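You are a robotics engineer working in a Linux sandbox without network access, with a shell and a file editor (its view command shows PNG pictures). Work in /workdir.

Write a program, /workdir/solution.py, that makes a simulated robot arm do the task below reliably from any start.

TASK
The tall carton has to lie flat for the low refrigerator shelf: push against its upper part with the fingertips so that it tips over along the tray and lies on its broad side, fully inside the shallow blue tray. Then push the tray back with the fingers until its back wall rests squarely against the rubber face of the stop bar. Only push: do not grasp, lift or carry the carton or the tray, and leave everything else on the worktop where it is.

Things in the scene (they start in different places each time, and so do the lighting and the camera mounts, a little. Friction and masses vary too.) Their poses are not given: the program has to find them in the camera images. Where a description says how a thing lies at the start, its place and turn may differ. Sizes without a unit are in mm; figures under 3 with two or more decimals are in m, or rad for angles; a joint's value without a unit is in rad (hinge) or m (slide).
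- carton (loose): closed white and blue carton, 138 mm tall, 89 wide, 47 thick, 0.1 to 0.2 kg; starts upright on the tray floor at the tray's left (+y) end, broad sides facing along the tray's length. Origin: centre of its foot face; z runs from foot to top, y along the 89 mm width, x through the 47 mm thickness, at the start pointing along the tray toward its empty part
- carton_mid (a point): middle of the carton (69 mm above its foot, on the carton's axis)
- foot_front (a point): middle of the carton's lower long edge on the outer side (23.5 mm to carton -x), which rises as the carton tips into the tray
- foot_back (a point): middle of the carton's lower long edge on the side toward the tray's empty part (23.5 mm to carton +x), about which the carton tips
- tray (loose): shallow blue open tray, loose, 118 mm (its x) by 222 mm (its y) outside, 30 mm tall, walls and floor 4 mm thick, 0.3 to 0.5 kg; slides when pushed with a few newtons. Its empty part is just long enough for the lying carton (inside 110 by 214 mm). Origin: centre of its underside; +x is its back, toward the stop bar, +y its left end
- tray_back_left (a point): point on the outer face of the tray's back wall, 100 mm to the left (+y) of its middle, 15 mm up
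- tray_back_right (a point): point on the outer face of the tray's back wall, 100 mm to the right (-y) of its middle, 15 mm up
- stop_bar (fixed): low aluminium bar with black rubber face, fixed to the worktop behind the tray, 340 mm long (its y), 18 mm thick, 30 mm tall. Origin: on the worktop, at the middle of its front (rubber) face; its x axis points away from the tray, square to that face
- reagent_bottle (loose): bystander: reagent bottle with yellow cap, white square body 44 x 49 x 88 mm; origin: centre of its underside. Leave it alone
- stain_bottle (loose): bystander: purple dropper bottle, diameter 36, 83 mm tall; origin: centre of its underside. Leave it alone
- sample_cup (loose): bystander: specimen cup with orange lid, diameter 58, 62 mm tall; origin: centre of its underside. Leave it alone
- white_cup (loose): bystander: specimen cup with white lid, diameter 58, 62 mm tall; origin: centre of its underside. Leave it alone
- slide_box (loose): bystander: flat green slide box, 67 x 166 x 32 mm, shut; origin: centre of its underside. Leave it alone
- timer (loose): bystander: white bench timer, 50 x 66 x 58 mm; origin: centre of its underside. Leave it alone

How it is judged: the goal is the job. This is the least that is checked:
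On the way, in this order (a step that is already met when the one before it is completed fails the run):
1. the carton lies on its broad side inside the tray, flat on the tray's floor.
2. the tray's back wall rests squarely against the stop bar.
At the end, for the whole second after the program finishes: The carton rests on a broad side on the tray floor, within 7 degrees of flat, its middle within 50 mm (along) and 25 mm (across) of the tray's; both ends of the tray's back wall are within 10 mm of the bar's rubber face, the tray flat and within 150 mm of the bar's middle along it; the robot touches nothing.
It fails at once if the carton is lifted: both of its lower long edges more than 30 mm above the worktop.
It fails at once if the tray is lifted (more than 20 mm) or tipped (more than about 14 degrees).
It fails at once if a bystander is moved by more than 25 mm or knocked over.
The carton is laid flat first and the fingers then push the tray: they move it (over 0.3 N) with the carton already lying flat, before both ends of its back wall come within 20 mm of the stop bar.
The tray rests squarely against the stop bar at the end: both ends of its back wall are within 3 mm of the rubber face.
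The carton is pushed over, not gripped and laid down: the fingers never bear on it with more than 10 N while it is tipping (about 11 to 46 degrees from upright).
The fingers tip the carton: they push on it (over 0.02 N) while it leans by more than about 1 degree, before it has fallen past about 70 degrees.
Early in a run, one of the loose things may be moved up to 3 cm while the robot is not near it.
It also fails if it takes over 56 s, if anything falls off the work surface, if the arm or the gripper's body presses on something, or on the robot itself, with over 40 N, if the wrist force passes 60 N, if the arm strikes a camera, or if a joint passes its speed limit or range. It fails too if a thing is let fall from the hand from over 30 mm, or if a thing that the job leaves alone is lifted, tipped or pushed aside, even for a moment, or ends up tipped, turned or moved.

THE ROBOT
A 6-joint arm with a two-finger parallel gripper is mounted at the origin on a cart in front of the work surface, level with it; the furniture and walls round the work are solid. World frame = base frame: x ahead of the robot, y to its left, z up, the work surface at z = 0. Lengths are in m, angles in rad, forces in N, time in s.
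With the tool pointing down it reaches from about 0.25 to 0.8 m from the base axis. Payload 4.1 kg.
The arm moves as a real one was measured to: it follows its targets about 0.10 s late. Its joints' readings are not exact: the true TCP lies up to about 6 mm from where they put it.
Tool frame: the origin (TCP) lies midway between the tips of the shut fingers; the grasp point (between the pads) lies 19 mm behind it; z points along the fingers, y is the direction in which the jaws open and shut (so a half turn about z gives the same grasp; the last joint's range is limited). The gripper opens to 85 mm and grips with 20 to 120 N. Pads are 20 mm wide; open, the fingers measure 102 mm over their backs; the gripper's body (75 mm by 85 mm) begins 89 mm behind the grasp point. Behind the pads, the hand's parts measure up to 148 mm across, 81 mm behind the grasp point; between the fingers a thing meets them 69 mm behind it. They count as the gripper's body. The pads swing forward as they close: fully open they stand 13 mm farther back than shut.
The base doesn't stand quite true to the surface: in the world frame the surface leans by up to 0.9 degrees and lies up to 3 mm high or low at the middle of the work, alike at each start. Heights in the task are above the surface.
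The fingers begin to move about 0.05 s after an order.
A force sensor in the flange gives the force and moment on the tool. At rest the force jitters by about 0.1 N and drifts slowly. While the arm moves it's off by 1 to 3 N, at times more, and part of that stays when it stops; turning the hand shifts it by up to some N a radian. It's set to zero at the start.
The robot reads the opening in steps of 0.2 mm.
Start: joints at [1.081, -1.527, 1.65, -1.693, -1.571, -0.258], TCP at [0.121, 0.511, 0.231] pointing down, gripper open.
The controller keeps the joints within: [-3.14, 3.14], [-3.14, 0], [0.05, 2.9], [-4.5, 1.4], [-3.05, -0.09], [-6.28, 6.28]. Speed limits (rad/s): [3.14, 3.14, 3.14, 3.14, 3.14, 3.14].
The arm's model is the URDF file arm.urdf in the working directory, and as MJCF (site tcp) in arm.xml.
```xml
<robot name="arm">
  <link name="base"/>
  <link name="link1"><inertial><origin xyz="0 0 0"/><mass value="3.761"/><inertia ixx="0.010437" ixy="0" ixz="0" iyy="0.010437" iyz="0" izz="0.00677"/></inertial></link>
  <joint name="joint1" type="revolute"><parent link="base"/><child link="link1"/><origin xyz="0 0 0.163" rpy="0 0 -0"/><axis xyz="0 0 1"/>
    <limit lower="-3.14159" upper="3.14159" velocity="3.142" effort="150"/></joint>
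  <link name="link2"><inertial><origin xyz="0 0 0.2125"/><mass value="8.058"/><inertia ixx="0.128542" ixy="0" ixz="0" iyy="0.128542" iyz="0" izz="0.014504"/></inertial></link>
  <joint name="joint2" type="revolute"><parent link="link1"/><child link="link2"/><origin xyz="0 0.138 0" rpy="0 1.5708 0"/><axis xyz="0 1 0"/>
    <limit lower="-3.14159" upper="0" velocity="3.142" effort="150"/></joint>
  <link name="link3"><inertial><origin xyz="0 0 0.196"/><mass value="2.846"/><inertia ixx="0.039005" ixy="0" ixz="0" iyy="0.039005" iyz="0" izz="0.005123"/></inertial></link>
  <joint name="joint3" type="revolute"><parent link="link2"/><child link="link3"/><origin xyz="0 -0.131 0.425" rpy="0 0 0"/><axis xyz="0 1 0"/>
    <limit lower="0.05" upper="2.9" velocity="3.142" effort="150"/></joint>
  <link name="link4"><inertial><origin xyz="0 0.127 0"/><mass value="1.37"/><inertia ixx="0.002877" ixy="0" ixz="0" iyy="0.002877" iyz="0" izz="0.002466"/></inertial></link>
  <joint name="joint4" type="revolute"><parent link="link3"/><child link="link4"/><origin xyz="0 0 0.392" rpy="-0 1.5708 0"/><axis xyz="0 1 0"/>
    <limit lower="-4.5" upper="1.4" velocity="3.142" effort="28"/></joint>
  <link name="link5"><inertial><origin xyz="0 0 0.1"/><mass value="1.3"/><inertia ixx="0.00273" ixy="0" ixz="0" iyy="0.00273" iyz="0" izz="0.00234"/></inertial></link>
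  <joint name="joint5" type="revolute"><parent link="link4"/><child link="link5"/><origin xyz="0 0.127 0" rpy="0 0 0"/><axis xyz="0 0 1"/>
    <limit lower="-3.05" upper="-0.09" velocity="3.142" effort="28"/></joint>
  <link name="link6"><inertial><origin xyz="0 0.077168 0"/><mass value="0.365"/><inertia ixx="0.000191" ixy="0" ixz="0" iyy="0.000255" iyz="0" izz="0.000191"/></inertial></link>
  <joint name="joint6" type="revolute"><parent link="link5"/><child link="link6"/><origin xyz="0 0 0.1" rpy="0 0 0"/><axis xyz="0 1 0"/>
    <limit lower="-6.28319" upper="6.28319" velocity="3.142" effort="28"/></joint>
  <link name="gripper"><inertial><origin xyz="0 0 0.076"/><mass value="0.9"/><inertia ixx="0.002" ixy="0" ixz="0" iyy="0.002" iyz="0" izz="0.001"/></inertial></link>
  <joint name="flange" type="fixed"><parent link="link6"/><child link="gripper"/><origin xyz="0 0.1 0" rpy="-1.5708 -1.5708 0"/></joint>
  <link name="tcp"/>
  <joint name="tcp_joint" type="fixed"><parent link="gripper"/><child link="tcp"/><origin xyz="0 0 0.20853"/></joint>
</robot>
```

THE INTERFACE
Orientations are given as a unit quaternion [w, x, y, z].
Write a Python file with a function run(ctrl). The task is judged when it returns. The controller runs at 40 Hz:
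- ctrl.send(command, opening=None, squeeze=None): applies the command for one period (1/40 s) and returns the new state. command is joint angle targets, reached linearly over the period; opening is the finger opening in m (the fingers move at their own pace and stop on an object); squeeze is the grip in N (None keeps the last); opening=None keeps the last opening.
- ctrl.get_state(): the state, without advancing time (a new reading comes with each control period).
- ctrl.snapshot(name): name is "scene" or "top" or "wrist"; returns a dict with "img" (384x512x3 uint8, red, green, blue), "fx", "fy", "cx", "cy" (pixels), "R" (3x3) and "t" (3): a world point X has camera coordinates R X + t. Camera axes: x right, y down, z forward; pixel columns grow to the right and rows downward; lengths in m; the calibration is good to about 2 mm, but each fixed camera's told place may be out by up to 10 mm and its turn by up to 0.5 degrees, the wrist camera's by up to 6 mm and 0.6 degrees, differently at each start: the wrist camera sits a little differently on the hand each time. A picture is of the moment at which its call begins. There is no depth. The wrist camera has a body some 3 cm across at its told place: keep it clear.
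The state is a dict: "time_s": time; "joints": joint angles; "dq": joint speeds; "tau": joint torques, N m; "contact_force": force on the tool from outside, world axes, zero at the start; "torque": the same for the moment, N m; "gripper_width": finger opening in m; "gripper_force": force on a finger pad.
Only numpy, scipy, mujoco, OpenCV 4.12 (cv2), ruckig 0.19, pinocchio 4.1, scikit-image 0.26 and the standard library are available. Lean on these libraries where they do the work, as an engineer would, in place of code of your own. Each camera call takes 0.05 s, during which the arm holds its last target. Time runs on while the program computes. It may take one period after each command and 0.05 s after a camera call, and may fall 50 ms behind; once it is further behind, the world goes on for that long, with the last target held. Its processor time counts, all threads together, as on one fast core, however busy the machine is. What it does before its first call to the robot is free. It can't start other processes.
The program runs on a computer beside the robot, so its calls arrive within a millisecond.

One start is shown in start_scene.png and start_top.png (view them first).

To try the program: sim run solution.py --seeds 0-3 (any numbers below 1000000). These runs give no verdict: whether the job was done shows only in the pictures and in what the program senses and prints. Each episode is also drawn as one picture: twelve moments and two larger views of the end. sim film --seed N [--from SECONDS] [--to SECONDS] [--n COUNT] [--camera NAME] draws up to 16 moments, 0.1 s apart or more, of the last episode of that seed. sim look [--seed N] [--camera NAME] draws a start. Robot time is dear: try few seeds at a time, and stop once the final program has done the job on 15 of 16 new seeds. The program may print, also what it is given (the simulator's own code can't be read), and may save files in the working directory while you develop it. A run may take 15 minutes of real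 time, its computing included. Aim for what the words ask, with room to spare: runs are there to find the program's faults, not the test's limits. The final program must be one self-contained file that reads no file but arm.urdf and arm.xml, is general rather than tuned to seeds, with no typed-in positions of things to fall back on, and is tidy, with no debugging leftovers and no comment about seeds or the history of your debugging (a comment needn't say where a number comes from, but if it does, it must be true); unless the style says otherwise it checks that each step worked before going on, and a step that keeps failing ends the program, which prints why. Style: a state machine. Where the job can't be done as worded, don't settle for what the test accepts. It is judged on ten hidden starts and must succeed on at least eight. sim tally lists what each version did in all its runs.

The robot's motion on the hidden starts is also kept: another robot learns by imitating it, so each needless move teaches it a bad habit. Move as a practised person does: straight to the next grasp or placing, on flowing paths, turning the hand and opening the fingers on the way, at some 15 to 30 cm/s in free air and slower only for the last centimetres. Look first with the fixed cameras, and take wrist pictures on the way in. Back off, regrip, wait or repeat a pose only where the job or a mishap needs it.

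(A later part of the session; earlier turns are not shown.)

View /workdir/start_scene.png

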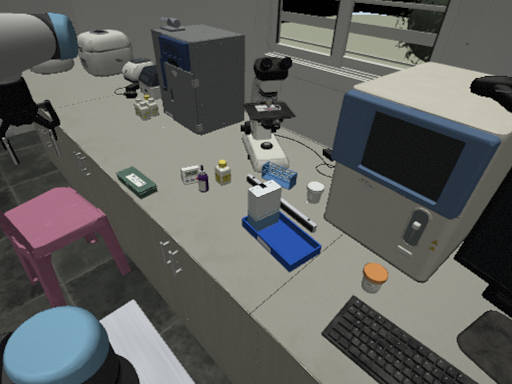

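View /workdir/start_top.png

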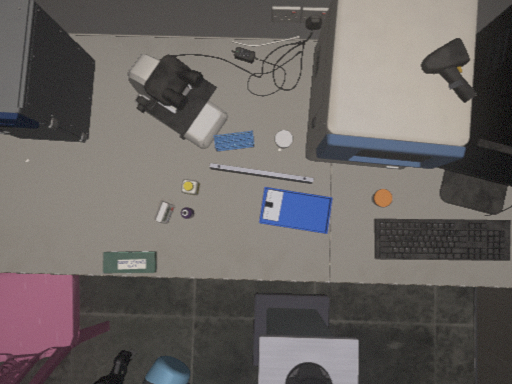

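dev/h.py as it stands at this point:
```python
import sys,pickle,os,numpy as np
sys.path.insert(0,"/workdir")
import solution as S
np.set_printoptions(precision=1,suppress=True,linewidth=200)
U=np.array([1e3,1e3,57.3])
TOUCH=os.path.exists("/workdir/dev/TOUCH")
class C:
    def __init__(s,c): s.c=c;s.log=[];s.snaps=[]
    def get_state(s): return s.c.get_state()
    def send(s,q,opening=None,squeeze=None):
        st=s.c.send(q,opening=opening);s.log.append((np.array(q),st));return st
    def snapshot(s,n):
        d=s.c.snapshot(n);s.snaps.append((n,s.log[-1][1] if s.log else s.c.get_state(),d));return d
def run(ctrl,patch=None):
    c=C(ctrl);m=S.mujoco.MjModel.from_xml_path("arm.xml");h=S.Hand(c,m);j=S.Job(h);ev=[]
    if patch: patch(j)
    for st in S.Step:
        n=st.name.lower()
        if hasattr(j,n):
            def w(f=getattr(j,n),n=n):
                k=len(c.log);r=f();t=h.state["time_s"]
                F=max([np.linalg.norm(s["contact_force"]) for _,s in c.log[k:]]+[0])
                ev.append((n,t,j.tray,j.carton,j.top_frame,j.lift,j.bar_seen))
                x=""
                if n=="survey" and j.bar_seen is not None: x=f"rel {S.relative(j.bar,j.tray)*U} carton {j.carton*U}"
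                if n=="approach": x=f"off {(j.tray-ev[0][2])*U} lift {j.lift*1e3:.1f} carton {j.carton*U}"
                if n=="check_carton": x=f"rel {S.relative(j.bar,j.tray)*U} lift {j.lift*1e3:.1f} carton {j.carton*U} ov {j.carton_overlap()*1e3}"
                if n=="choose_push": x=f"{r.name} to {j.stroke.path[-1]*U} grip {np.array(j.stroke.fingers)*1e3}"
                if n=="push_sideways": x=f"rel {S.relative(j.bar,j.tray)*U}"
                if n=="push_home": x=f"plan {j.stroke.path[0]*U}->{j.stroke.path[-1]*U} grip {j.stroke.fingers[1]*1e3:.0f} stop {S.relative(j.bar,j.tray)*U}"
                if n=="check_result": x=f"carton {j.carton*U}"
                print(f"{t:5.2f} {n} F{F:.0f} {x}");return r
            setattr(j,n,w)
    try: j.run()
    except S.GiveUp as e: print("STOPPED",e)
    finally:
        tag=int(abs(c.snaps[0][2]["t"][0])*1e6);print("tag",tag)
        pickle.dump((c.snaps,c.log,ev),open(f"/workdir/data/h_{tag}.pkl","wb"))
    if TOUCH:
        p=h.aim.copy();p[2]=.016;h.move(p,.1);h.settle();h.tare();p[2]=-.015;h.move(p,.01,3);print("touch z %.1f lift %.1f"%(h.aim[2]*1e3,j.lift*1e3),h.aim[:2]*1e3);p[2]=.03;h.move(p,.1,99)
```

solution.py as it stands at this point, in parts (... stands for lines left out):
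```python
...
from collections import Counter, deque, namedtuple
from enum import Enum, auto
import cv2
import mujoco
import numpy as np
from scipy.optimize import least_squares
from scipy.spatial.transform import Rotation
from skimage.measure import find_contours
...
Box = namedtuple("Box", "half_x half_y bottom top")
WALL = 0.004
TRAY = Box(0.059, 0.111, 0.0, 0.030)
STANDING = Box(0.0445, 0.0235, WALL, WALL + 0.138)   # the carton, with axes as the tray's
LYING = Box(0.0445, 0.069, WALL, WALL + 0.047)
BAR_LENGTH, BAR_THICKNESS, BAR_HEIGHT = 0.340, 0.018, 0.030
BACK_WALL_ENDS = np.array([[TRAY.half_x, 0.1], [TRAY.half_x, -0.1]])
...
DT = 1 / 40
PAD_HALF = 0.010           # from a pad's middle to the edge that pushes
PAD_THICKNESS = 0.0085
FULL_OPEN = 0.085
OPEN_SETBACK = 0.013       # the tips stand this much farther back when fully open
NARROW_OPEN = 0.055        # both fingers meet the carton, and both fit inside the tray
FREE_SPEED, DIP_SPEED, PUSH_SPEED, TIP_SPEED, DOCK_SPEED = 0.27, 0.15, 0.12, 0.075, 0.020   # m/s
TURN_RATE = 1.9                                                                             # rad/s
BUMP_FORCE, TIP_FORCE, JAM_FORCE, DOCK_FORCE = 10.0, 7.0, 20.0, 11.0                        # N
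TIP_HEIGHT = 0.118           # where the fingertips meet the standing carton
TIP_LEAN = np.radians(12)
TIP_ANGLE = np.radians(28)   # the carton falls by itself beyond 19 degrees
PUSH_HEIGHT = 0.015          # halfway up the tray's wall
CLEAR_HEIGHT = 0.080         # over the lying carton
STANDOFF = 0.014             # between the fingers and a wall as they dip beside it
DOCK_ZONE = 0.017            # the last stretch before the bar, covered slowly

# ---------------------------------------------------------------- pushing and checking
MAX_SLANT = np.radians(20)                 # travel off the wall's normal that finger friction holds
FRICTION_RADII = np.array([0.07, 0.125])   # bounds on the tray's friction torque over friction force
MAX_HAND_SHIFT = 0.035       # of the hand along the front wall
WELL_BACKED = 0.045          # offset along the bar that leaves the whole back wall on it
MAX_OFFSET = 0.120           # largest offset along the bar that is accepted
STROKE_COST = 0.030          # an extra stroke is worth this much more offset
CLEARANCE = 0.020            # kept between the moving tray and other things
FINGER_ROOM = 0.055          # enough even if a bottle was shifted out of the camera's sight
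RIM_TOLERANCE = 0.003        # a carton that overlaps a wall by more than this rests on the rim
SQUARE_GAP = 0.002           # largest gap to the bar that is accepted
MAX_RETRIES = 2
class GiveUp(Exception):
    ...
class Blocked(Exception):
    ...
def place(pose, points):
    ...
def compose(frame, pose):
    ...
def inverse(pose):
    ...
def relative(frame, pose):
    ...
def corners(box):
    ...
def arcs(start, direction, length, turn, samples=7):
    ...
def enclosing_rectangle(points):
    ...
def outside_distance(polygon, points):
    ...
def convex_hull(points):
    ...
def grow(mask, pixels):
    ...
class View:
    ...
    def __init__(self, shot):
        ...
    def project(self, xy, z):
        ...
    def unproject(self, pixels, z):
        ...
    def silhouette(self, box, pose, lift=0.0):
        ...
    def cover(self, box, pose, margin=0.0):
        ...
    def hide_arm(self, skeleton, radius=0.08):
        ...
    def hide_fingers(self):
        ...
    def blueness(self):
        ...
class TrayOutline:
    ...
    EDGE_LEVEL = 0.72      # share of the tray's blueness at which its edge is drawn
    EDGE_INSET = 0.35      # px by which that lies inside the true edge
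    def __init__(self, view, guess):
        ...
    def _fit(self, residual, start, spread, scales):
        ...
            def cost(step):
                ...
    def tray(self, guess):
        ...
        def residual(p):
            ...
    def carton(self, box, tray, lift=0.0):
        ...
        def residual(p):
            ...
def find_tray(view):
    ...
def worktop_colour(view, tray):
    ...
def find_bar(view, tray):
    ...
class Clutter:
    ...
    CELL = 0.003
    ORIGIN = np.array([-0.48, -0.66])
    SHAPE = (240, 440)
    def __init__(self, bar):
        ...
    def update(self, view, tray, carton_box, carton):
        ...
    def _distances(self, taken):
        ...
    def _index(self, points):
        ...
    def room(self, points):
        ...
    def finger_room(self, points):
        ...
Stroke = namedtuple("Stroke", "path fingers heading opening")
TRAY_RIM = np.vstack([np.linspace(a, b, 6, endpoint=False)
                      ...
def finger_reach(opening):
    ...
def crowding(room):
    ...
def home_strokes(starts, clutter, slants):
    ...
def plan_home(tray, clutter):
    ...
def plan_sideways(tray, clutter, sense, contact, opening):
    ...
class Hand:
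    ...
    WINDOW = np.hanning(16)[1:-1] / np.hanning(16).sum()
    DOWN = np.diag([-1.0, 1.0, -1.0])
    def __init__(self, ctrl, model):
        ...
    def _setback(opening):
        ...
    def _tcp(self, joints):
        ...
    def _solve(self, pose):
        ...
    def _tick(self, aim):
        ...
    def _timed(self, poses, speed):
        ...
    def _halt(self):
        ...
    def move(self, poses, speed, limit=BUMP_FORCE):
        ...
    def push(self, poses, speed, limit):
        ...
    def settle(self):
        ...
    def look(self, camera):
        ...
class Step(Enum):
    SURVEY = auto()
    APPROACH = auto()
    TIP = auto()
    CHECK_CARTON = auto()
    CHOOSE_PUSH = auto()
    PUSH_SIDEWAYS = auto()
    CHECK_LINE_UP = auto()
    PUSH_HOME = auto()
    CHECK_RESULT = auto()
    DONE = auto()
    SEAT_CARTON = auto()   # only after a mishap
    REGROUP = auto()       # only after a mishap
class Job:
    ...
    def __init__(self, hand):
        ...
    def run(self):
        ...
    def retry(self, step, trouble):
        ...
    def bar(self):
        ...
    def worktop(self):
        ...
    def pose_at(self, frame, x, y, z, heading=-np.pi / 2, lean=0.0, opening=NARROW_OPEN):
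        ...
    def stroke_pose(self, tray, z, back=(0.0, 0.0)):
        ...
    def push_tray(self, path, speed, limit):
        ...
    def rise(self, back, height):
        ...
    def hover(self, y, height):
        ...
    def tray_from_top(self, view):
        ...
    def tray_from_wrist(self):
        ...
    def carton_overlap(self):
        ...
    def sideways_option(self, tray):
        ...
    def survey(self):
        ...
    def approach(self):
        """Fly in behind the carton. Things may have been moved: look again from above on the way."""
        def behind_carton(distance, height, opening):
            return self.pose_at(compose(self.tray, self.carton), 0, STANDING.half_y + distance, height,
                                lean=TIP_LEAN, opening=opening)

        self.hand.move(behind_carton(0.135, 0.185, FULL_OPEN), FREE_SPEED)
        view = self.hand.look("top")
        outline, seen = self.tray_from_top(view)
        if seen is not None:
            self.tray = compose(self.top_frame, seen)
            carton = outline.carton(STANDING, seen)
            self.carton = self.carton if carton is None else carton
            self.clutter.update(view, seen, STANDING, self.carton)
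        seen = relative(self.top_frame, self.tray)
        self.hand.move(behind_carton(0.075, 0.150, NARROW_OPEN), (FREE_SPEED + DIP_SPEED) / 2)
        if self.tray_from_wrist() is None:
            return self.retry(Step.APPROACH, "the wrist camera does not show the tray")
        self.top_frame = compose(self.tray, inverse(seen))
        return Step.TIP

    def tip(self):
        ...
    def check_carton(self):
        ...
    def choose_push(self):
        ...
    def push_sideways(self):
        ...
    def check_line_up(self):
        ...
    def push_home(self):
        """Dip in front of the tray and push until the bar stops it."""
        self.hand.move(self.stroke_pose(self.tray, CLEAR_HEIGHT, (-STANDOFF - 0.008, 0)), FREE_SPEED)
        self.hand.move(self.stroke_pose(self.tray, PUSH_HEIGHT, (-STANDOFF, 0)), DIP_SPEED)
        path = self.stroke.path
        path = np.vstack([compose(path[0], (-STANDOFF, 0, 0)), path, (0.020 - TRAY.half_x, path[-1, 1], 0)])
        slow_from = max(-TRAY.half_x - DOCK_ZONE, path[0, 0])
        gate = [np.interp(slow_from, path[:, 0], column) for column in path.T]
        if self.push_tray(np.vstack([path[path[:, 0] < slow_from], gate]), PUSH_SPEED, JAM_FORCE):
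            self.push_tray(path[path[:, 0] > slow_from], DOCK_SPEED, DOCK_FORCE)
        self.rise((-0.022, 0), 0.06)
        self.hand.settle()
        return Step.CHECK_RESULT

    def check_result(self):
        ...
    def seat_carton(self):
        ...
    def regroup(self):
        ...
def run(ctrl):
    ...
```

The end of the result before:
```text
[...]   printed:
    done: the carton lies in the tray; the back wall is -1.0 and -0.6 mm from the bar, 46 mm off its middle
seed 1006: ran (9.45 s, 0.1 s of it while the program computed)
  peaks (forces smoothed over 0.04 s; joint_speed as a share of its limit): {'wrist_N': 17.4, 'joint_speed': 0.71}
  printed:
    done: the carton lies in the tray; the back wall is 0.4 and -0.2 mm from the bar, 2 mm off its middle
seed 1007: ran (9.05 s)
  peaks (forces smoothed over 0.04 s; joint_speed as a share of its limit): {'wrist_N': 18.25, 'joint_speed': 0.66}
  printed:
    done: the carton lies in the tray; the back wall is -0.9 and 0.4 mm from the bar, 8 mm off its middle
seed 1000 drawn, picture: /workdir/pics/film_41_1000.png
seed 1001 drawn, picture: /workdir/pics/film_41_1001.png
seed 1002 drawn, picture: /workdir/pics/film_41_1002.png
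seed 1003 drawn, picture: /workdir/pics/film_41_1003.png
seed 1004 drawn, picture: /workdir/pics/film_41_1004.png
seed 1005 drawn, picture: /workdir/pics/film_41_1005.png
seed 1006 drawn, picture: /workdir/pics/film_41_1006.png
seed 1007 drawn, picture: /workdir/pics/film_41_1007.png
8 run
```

```bash
cd /workdir; sim run solution.py --seeds 1008-1015 | grep -v drawn; mkdir -p data/end; for s in $(seq 1000 1015); do f=$(sim look --seed $s --camera top | awk '{print $NF}'); mv $f data/end/a$s.png; done
cat > dev/v5.py <<'E'
import cv2,glob,numpy as np
for part in (0,1):
  A=[]
  for s in range(1000+8*part,1008+8*part):
    f=cv2.imread(glob.glob(f"pics/film_*_{s}.png")[0]);e=f[-450:,600:];a=cv2.resize(cv2.imread(f"data/end/a{s}.png"),(600,450),interpolation=cv2.INTER_CUBIC)
    c=lambda x:cv2.resize(x[135:335,110:490],None,fx=1.3,fy=1.3,interpolation=cv2.INTER_CUBIC)
    e=c(e);cv2.putText(e,str(s),(5,20),0,.6,(0,0,255),2)
    A.append(np.hstack([e,c(cv2.convertScaleAbs(cv2.absdiff(cv2.GaussianBlur(a,(5,5),0),cv2.GaussianBlur(f[-450:,600:],(5,5),0)),alpha=2.5))]))
  cv2.imwrite(f"pics/E{part}.png",np.vstack([np.hstack(A[i:i+2]) for i in range(0,8,2)]))
E
python3 dev/v5.py
```

View /workdir/pics/E0.png

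View /workdir/pics/E1.png

```text
seed 1008: ran (12.05 s)
  peaks (forces smoothed over 0.04 s; joint_speed as a share of its limit): {'wrist_N': 17.89, 'joint_speed': 0.77}
  printed:
    the back wall is 2.2 and -0.4 mm from the bar, 76 mm off its middle; going to CHOOSE_PUSH
    done: the carton lies in the tray; the back wall is -0.3 and 0.7 mm from the bar, 76 mm off its middle
seed 1009: ran (10.67 s, 0.07 s of it while the program computed)
  peaks (forces smoothed over 0.04 s; joint_speed as a share of its limit): {'wrist_N': 19.22, 'joint_speed': 0.69}
  printed:
    done: the carton lies in the tray; the back wall is 0.5 and -0.2 mm from the bar, 33 mm off its middle
seed 1010: ran (10.27 s, 0.09 s of it while the program computed)
  peaks (forces smoothed over 0.04 s; joint_speed as a share of its limit): {'wrist_N': 27.05, 'joint_speed': 0.69}
  printed:
    done: the carton lies in the tray; the back wall is -0.5 and -0.2 mm from the bar, 48 mm off its middle
seed 1011: ran (8.88 s, 0.06 s of it while the program computed)
  peaks (forces smoothed over 0.04 s; joint_speed as a share of its limit): {'wrist_N': 21.64, 'joint_speed': 0.67}
  printed:
    done: the carton lies in the tray; the back wall is -0.2 and 1.7 mm from the bar, 46 mm off its middle
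seed 1012: ran (9.05 s)
  peaks (forces smoothed over 0.04 s; joint_speed as a share of its limit): {'wrist_N': 19.66, 'joint_speed': 0.74}
  printed:
    done: the carton lies in the tray; the back wall is 0.6 and -1.4 mm from the bar, 51 mm off its middle
seed 1013: ran (10.55 s)
  peaks (forces smoothed over 0.04 s; joint_speed as a share of its limit): {'wrist_N': 17.83, 'joint_speed': 0.7}
  printed:
    done: the carton lies in the tray; the back wall is 0.3 and 1.4 mm from the bar, 45 mm off its middle
seed 1014: ran (8.87 s)
  peaks (forces smoothed over 0.04 s; joint_speed as a share of its limit): {'wrist_N': 18.28, 'joint_speed': 0.7}
  printed:
    done: the carton lies in the tray; the back wall is 0.5 and -0.5 mm from the bar, 45 mm off its middle
seed 1015: ran (8.8 s)
  peaks (forces smoothed over 0.04 s; joint_speed as a share of its limit): {'wrist_N': 20.69, 'joint_speed': 0.67}
  printed:
    done: the carton lies in the tray; the back wall is -0.4 and 0.7 mm from the bar, 45 mm off its middle
8 run
```

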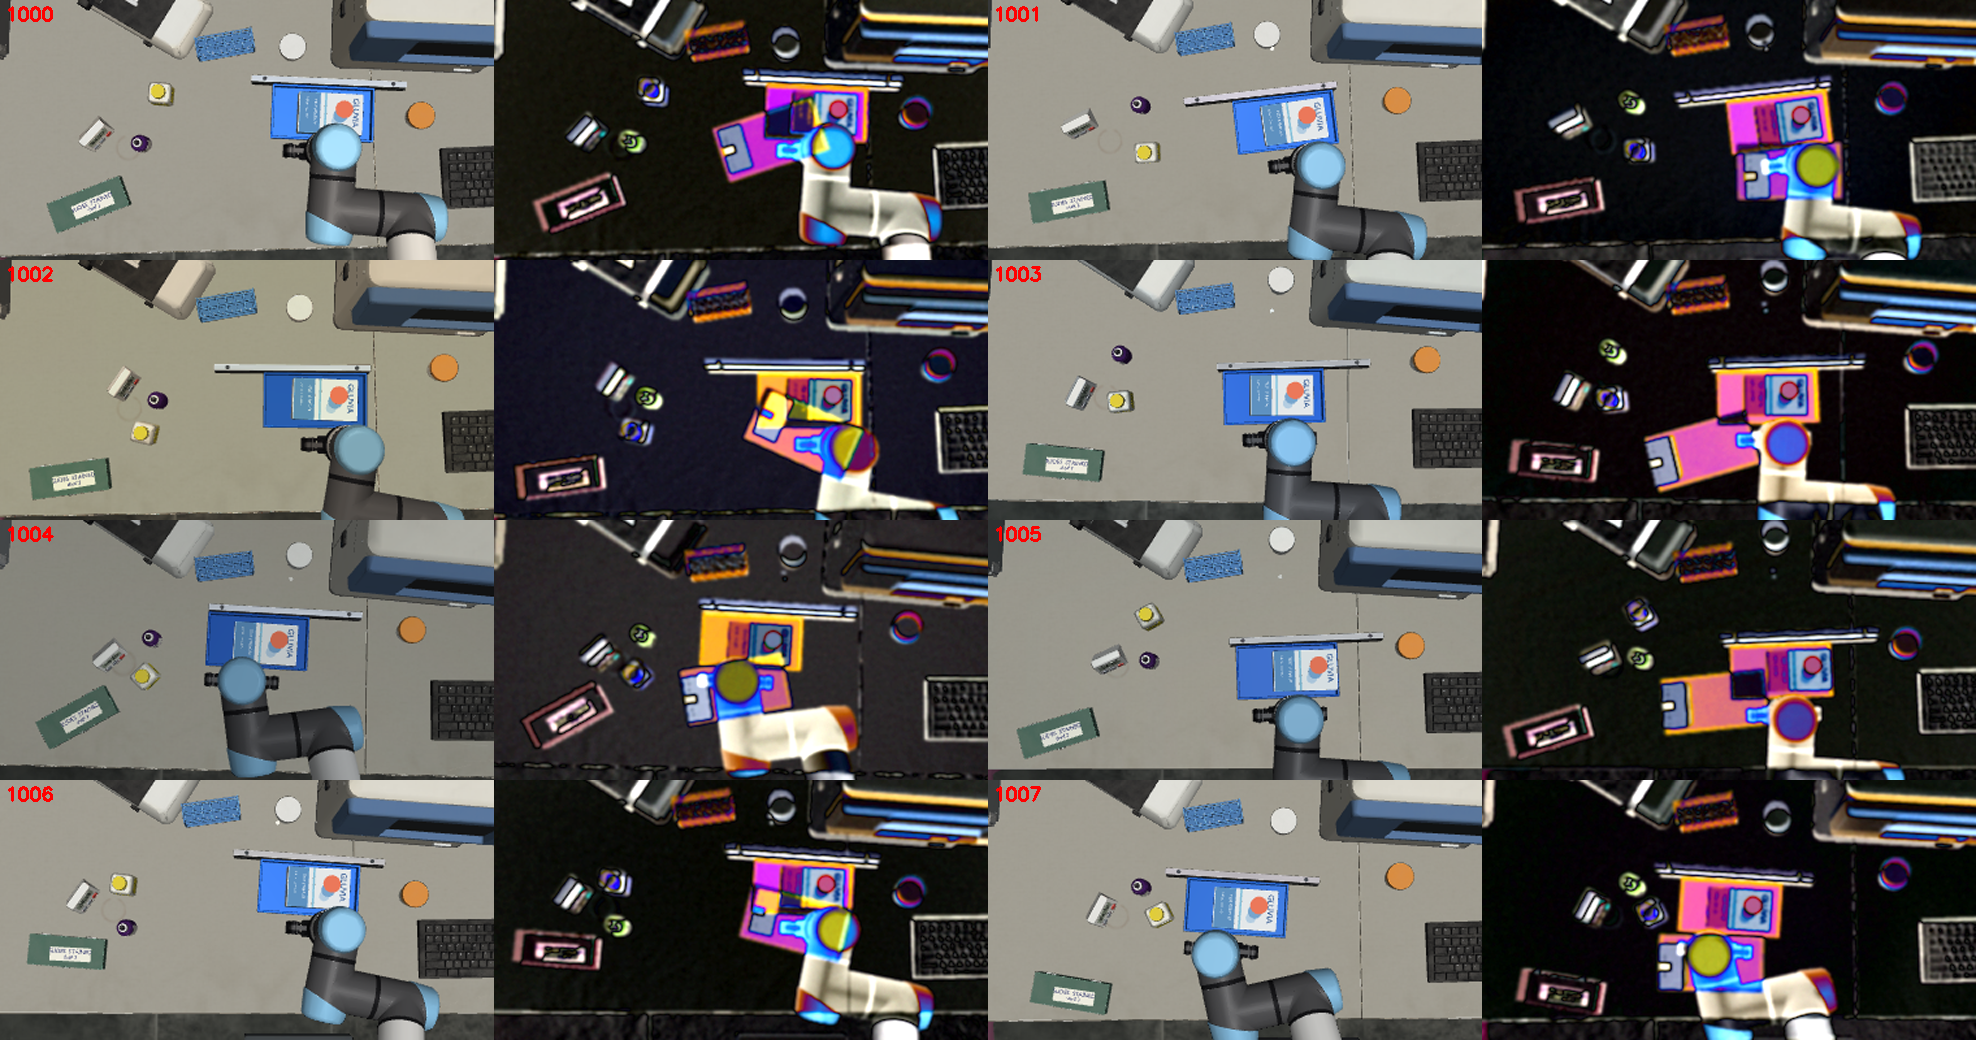

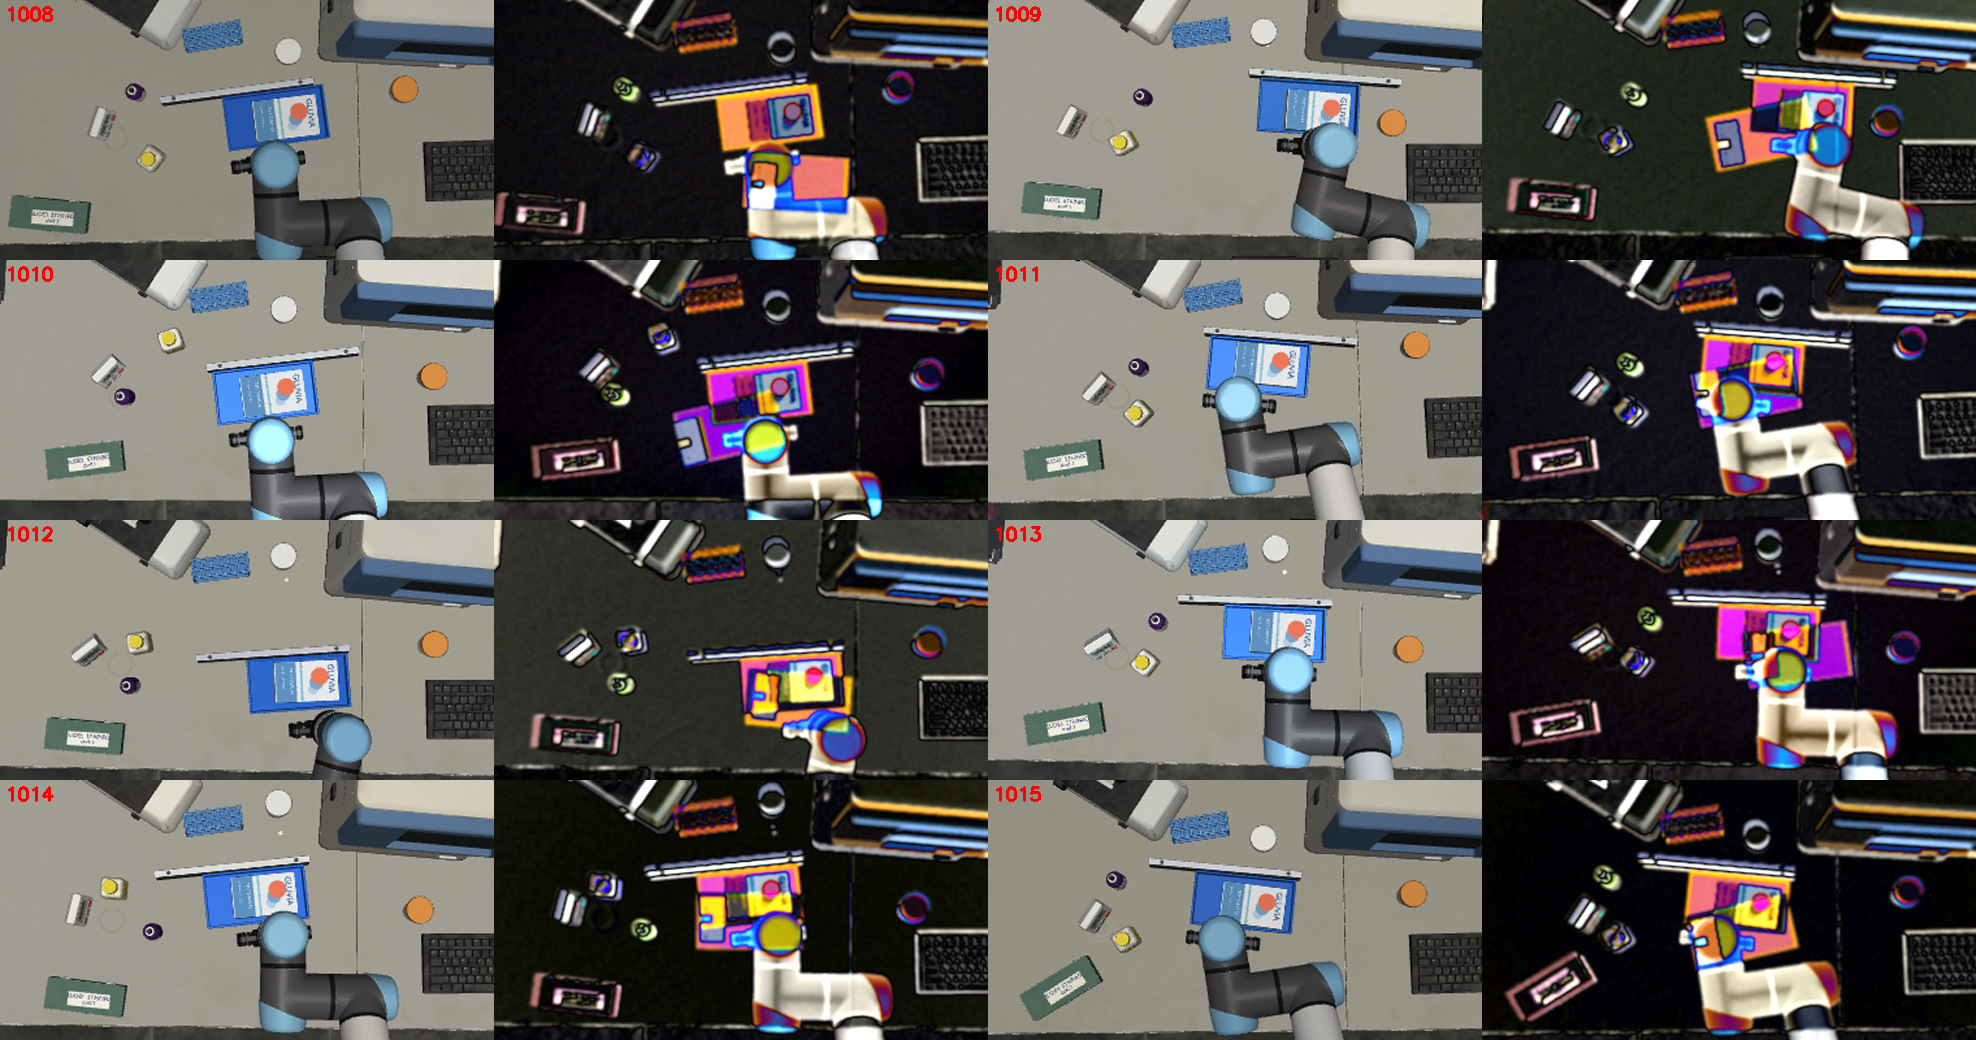

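```bash
cd /workdir; sim run dev/h.py --seeds 1008 | grep -v drawn; sim run dev/h.py --seeds 1012 | grep -v drawn
cat > dev/t6.py <<'E'
exec(open('dev/t2.py').read().split("A=[]")[0])
import os
np.set_printoptions(precision=1,suppress=True,linewidth=200)
for f in sorted(glob.glob("data/h_*"),key=os.path.getmtime):
    sn,log,ev=pickle.load(open(f,"rb"));bar=ev[0][6];tf=ev[-1][4]
    t=np.array([s["time_s"] for q,s in log]);F=np.array([s["contact_force"] for q,s in log]);M=np.array([s["torque"] for q,s in log])
    bar=find_bar(top(sn[0]),ev[0][2])
    for i,e in enumerate(ev):
        if e[0]!="check_result":continue
        w=np.flatnonzero((t<e[1])&(t>e[1]-1));k=w[np.argmax(np.linalg.norm(F[w]-F[w[0]],axis=1))]
        dF=F[k]-F[k-8:k-4].mean(0);dM=M[k]-M[k-8:k-4].mean(0);dF[:2]=place((0,0,-bar[2]),dF[:2])[0]
        s=[s for s in sn if s[0]=="top" and abs(s[1]["time_s"]-e[1])<.01][0];v=top(s);g=relative(tf,e[2]);r=relative(bar,TrayOutline(v,g).tray(g)[0])
        print(f[-10:-4],"yawoff %.2f"%np.degrees(tf[2]),"F",dF,"lever %.0f"%(dM[2]/dF[0]*-1e3),"gaps",-place(r,BACK_WALL_ENDS)[:,0]*1e3,"y %.0f"%(r[1]*1e3))
E
python3 dev/t6.py
```

```text
seed 1008: ran (12.05 s)
  peaks (forces smoothed over 0.04 s; joint_speed as a share of its limit): {'wrist_N': 17.89, 'joint_speed': 0.77}
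  printed:
     0.00 survey F0 rel [-215.4 -115.2  -11.2] carton [-4.5 74.9 -0.5]
     1.95 approach F4 off [-10.8   2.    0.8] lift 1.3 carton [-4.5 75.  -0.9]
     3.73 tip F2 
     3.73 check_carton F0 rel [-215.4 -113.3  -11.6] lift 5.4 carton [ -3.5 -20.3  -0.5] ov [ -6.4 -17.3]
     3.73 choose_push F0 PUSH_HOME to [-64. -75.   0.] grip [-69. -35.]
     8.22 push_home F24 plan [-215.4 -113.3  -11.6]->[-64. -75.   0.] grip -35 stop [-59.3 -75.    0. ]
    the back wall is 2.2 and -0.4 mm from the bar, 76 mm off its middle; going to CHOOSE_PUSH
     8.22 check_result F0 carton [ -7.1 -20.6   0.2]
     8.22 choose_push F0 PUSH_HOME to [-57.9 -76.4   0. ] grip [-69.  35.]
    10.70 push_home F15 plan [-59.9 -76.4   0.7]->[-57.9 -76.4   0. ] grip 35 stop [-58.9 -76.5   0. ]
    done: the carton lies in the tray; the back wall is -0.3 and 0.7 mm from the bar, 76 mm off its middle
    10.70 check_result F0 carton [ -6.6 -20.7   0.5]
    tag 194613
1 run
seed 1012: ran (9.05 s)
  peaks (forces smoothed over 0.04 s; joint_speed as a share of its limit): {'wrist_N': 19.68, 'joint_speed': 0.74}
  printed:
     0.00 survey F0 rel [-106.5  -63.    -8.7] carton [ 5.5 76.8 -0.8]
     2.08 approach F4 off [-12.5  -2.6   0.6] lift 0.6 carton [ 4.8 77.2 -1.2]
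     3.88 tip F3 
     3.88 check_carton F0 rel [-105.7  -62.5   -8.6] lift 3.9 carton [  4.1 -14.3  -1.3] ov [ -4.9 -22.7]
     3.88 choose_push F0 PUSH_HOME to [-64.  -50.8   0. ] grip [-69. -35.]
     7.70 push_home F24 plan [-105.7  -62.5   -8.6]->[-64.  -50.8   0. ] grip -35 stop [-55.3 -50.7   0. ]
    done: the carton lies in the tray; the back wall is 0.6 and -1.4 mm from the bar, 51 mm off its middle
     7.70 check_result F0 carton [  0.7 -15.6  -1.1]
    tag 189952
1 run
215954 yawoff 0.52 F [-15.5  -2.4  12.6] lever -13 gaps [-0.2  0.2] y 41
214087 yawoff -0.09 F [-12.8  -3.   10.4] lever 43 gaps [ 0.1 -0.4] y 12
222538 yawoff -0.01 F [-16.9  -2.8  14.1] lever 46 gaps [0.7 0. ] y -62
214977 yawoff -0.12 F [-15.   -3.1  13.4] lever 24 gaps [ 0.2 -0.1] y -87
186846 yawoff -0.36 F [-16.2  -3.7  14. ] lever 32 gaps [-0.5  0.4] y -47
215034 yawoff 0.58 F [-12.2   3.1  12. ] lever -51 gaps [-1.1 -0.2] y 46
202583 yawoff 0.07 F [-13.3  -2.4  10.8] lever 12 gaps [-0.3 -0.4] y -1
206542 yawoff -0.61 F [-14.3  -3.6  11.5] lever 47 gaps [ 0.6 -0.7] y -56
168110 yawoff 0.01 F [-17.1   0.4  15.3] lever -7 gaps [ 0.3 -0.4] y 41
213983 yawoff 0.35 F [-14.4  -2.8  13. ] lever 21 gaps [-0.2 -0.1] y 47
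179854 yawoff 0.87 F [-12.7   4.5  11.6] lever -48 gaps [ 0.9 -0.2] y 50
188649 yawoff 0.46 F [-15.1   1.7  12. ] lever -49 gaps [-0.  -0.4] y 80
191188 yawoff -0.21 F [-15.2  -2.9  13.5] lever 8 gaps [-0.1  0.2] y 39
174744 yawoff 0.66 F [-14.5   3.2  12.5] lever -50 gaps [0.5 0. ] y 38
194613 yawoff 0.85 F [-15.1   1.1  13.9] lever -22 gaps [ 2.3 -0.4] y -76
194613 yawoff 0.85 F [-9.2  3.7  8. ] lever -46 gaps [-0.3  0.7] y -76
189952 yawoff 0.73 F [-14.9   1.9  14.8] lever -14 gaps [ 0.6 -1.4] y -51
```

```bash
cd /workdir; python3 - <<'E'
s=open('solution.py').read()
def R(a,b):
    global s
    assert s.count(a)==1,(a,s.count(a)); s=s.replace(a,b)
R('''        self.top_frame = compose(self.tray, inverse(seen))
''','''        # the wrist camera gives the better place, the top camera the better turn
        yaw = seen[2] + WRIST_YAW_SHARE * (self.tray[2] - seen[2])
        self.top_frame = compose(np.r_[self.tray[:2], yaw], inverse(seen))
''')
R('''(0.020 - TRAY.half_x, path[-1, 1], 0)])
''','''(0.020 - TRAY.half_x, path[-1, 1], 0)])
        # a finger near the tray's end could wedge it askew on the bar: let the other one lead
        path[-2:, 2] = DOCK_LEAD * self.stroke.fingers[1] / MAX_HAND_SHIFT
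''')
R("WELL_BACKED = ","DOCK_LEAD = np.radians(0.5)  # the hand's turn at the bar when it is shifted that far\nWRIST_YAW_SHARE = 0.3\nWELL_BACKED = ")
open('solution.py','w').write(s)
E
for s in 1008 1011 1012; do sim run dev/h.py --seeds $s | grep -e done -e going -e peaks; done; python3 dev/t6.py | tail -3
```

```text
  peaks (forces smoothed over 0.04 s; joint_speed as a share of its limit): {'wrist_N': 19.28, 'joint_speed': 0.77}
    done: the carton lies in the tray; the back wall is 0.4 and -0.0 mm from the bar, 77 mm off its middle
  peaks (forces smoothed over 0.04 s; joint_speed as a share of its limit): {'wrist_N': 19.87, 'joint_speed': 0.67}
    done: the carton lies in the tray; the back wall is -0.3 and 0.6 mm from the bar, 46 mm off its middle
  peaks (forces smoothed over 0.04 s; joint_speed as a share of its limit): {'wrist_N': 15.99, 'joint_speed': 0.74}
    done: the carton lies in the tray; the back wall is -0.0 and -0.3 mm from the bar, 52 mm off its middle
194613 yawoff 0.25 F [-16.1  -1.8  14.5] lever 47 gaps [ 0.4 -0. ] y -77
233285 yawoff -0.12 F [-16.9  -0.6  13.7] lever -37 gaps [-0.3  0.6] y 46
189952 yawoff 0.22 F [-11.1  -4.7  10.7] lever 46 gaps [-0.  -0.3] y -52
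```

```bash
cd /workdir; sim run solution.py --seeds 2000-2015 | grep -v -e drawn -e printed | sed 's/(forces smoothed.*limit)//'; for s in $(seq 2000 2015); do f=$(sim look --seed $s --camera top | awk '{print $NF}'); mv $f data/end/a$s.png; done
cat > dev/v5.py <<'E'
import cv2,glob,numpy as np
A=[]
for s in range(2000,2016):
    e=cv2.imread(glob.glob(f"pics/film_*_{s}.png")[0])[-450:,600:];a=cv2.resize(cv2.imread(f"data/end/a{s}.png"),(600,450),interpolation=cv2.INTER_CUBIC)
    g=lambda x:cv2.cvtColor(x,cv2.COLOR_BGR2GRAY).astype(np.float32)
    m=np.ones((450,600),np.uint8);m[170:,230:440]=0;m[330:]=0
    W=np.eye(2,3,dtype=np.float32);_,W=cv2.findTransformECC(g(e),g(a),W,cv2.MOTION_AFFINE,(3,100,1e-6),m,7)
    a=cv2.warpAffine(a,W,(600,450),flags=cv2.INTER_LINEAR|cv2.WARP_INVERSE_MAP)
    d=cv2.convertScaleAbs(cv2.absdiff(cv2.GaussianBlur(a,(5,5),0),cv2.GaussianBlur(e,(5,5),0)),alpha=2)
    t=np.vstack([e[135:325,110:490],d[135:325,110:490]]);t=cv2.resize(t,None,fx=1.25,fy=1.25,interpolation=cv2.INTER_CUBIC);cv2.putText(t,str(s),(5,20),0,.6,(0,0,255),2);A.append(t)
cv2.imwrite("pics/E0.png",np.vstack([np.hstack(A[i:i+4]) for i in range(0,16,4)]))
E
python3 dev/v5.py; sim tally | tail -8
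```

View /workdir/pics/E0.png

```text
seed 2000: ran (9.09 s, 0.07 s of it while the program computed)
  peaks : {'wrist_N': 21.25, 'joint_speed': 0.71}
    done: the carton lies in the tray; the back wall is 0.5 and -0.4 mm from the bar, 26 mm off its middle
seed 2001: ran (11.25 s)
  peaks : {'wrist_N': 16.13, 'joint_speed': 0.67}
    done: the carton lies in the tray; the back wall is 0.4 and -0.3 mm from the bar, 29 mm off its middle
seed 2002: ran (12.52 s)
  peaks : {'wrist_N': 17.1, 'joint_speed': 0.66}
    done: the carton lies in the tray; the back wall is 0.4 and 0.2 mm from the bar, 10 mm off its middle
seed 2003: ran (8.77 s)
  peaks : {'wrist_N': 23.45, 'joint_speed': 0.69}
    done: the carton lies in the tray; the back wall is -0.7 and -0.3 mm from the bar, 52 mm off its middle
seed 2004: ran (8.87 s)
  peaks : {'wrist_N': 17.49, 'joint_speed': 0.72}
    done: the carton lies in the tray; the back wall is 0.3 and 0.0 mm from the bar, 22 mm off its middle
seed 2005: ran (8.8 s)
  peaks : {'wrist_N': 20.66, 'joint_speed': 0.72}
    done: the carton lies in the tray; the back wall is -0.2 and -1.0 mm from the bar, 9 mm off its middle
seed 2006: ran (11.15 s)
  peaks : {'wrist_N': 23.38, 'joint_speed': 0.72}
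    done: the carton lies in the tray; the back wall is -0.2 and 0.7 mm from the bar, 34 mm off its middle
seed 2007: ran (9.62 s)
  peaks : {'wrist_N': 17.35, 'joint_speed': 0.74}
    done: the carton lies in the tray; the back wall is 0.1 and -1.1 mm from the bar, 10 mm off its middle
seed 2008: ran (10.5 s)
  peaks : {'wrist_N': 20.48, 'joint_speed': 0.7}
    done: the carton lies in the tray; the back wall is 0.2 and 0.1 mm from the bar, 33 mm off its middle
seed 2009: ran (9.7 s)
  peaks : {'wrist_N': 11.24, 'joint_speed': 0.72}
    done: the carton lies in the tray; the back wall is 0.5 and -0.1 mm from the bar, 45 mm off its middle
seed 2010: ran (10.12 s)
  peaks : {'wrist_N': 20.39, 'joint_speed': 0.7}
    done: the carton lies in the tray; the back wall is -0.7 and -1.7 mm from the bar, 37 mm off its middle
seed 2011: ran (8.8 s)
  peaks : {'wrist_N': 18.13, 'joint_speed': 0.72}
    done: the carton lies in the tray; the back wall is -1.4 and 0.2 mm from the bar, 27 mm off its middle
seed 2012: ran (8.27 s)
  peaks : {'wrist_N': 22.09, 'joint_speed': 0.7}
    done: the carton lies in the tray; the back wall is -0.9 and -1.3 mm from the bar, 36 mm off its middle
seed 2013: ran (9.32 s)
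  peaks : {'wrist_N': 15.85, 'joint_speed': 0.74}
    done: the carton lies in the tray; the back wall is 0.2 and -0.1 mm from the bar, 67 mm off its middle
seed 2014: ran (8.6 s)
  peaks : {'wrist_N': 14.59, 'joint_speed': 0.68}
    done: the carton lies in the tray; the back wall is 1.1 and 0.6 mm from the bar, 3 mm off its middle
seed 2015: ran (9.02 s)
  peaks : {'wrist_N': 15.99, 'joint_speed': 0.71}
    done: the carton lies in the tray; the back wall is -0.1 and 0.5 mm from the bar, 41 mm off its middle
16 run
version 3, dev/e2.py: 8 runs, on seeds 8-15; peak wrist force 0 N, highest fall 0 mm, largest shift of a thing to be left alone 0 mm
version 4, dev/e3.py: 1 runs, on seeds 0; peak wrist force 0 N, highest fall 0 mm, largest shift of a thing to be left alone 0 mm
version 5, dev/h.py: 12 runs, on seeds 0-2,5,9,15-16,20,42,51,59,80; peak wrist force 21 N, highest fall 0 mm, largest shift of a thing to be left alone 0 mm
version 6, dev/h_seat.py: 1 runs, on seeds 3; peak wrist force 18 N, highest fall 0 mm, largest shift of a thing to be left alone 0 mm
version 7, dev/h_move.py: 1 runs, on seeds 27; peak wrist force 20 N, highest fall 0 mm, largest shift of a thing to be left alone 0 mm
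version 8, solution.py: 16 runs, on seeds 1000-1015; peak wrist force 27 N, highest fall 0 mm, largest shift of a thing to be left alone 0 mm
version 9, dev/h.py: 5 runs, on seeds 1008,1011-1012; peak wrist force 20 N, highest fall 0 mm, largest shift of a thing to be left alone 0 mm
version 10, solution.py as it stands: 16 runs, on seeds 2000-2015; peak wrist force 23 N, highest fall 0 mm, largest shift of a thing to be left alone 0 mm
```

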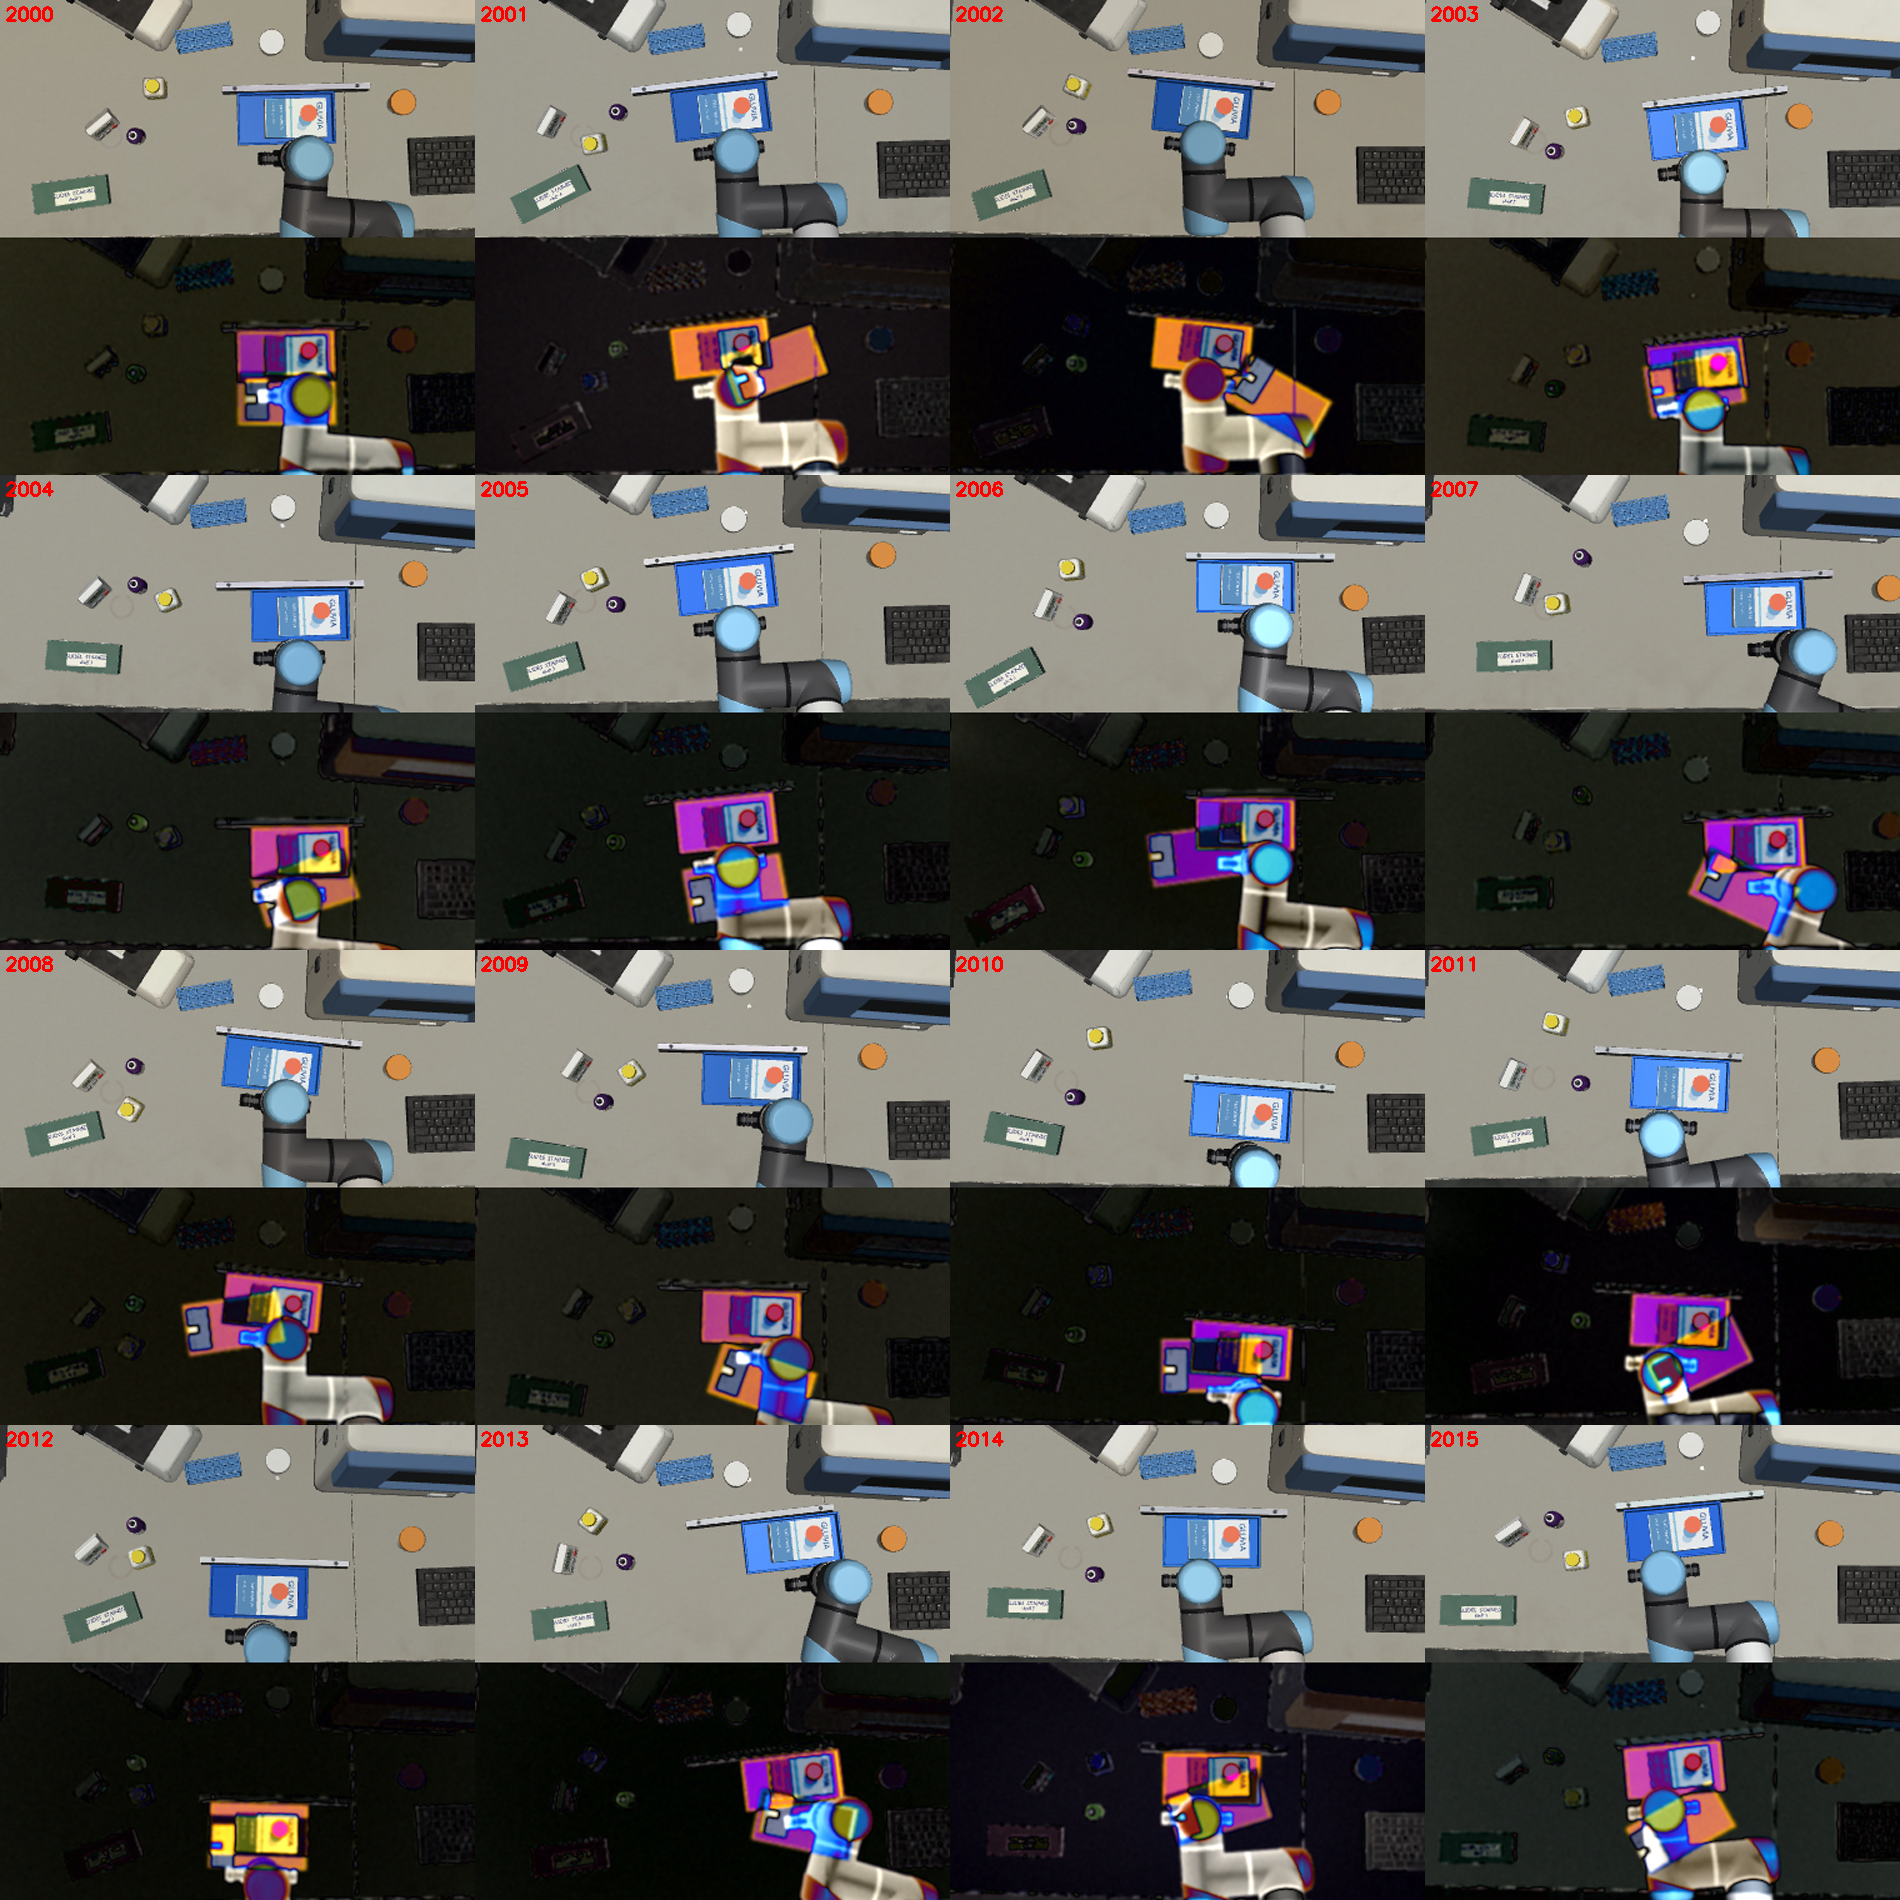

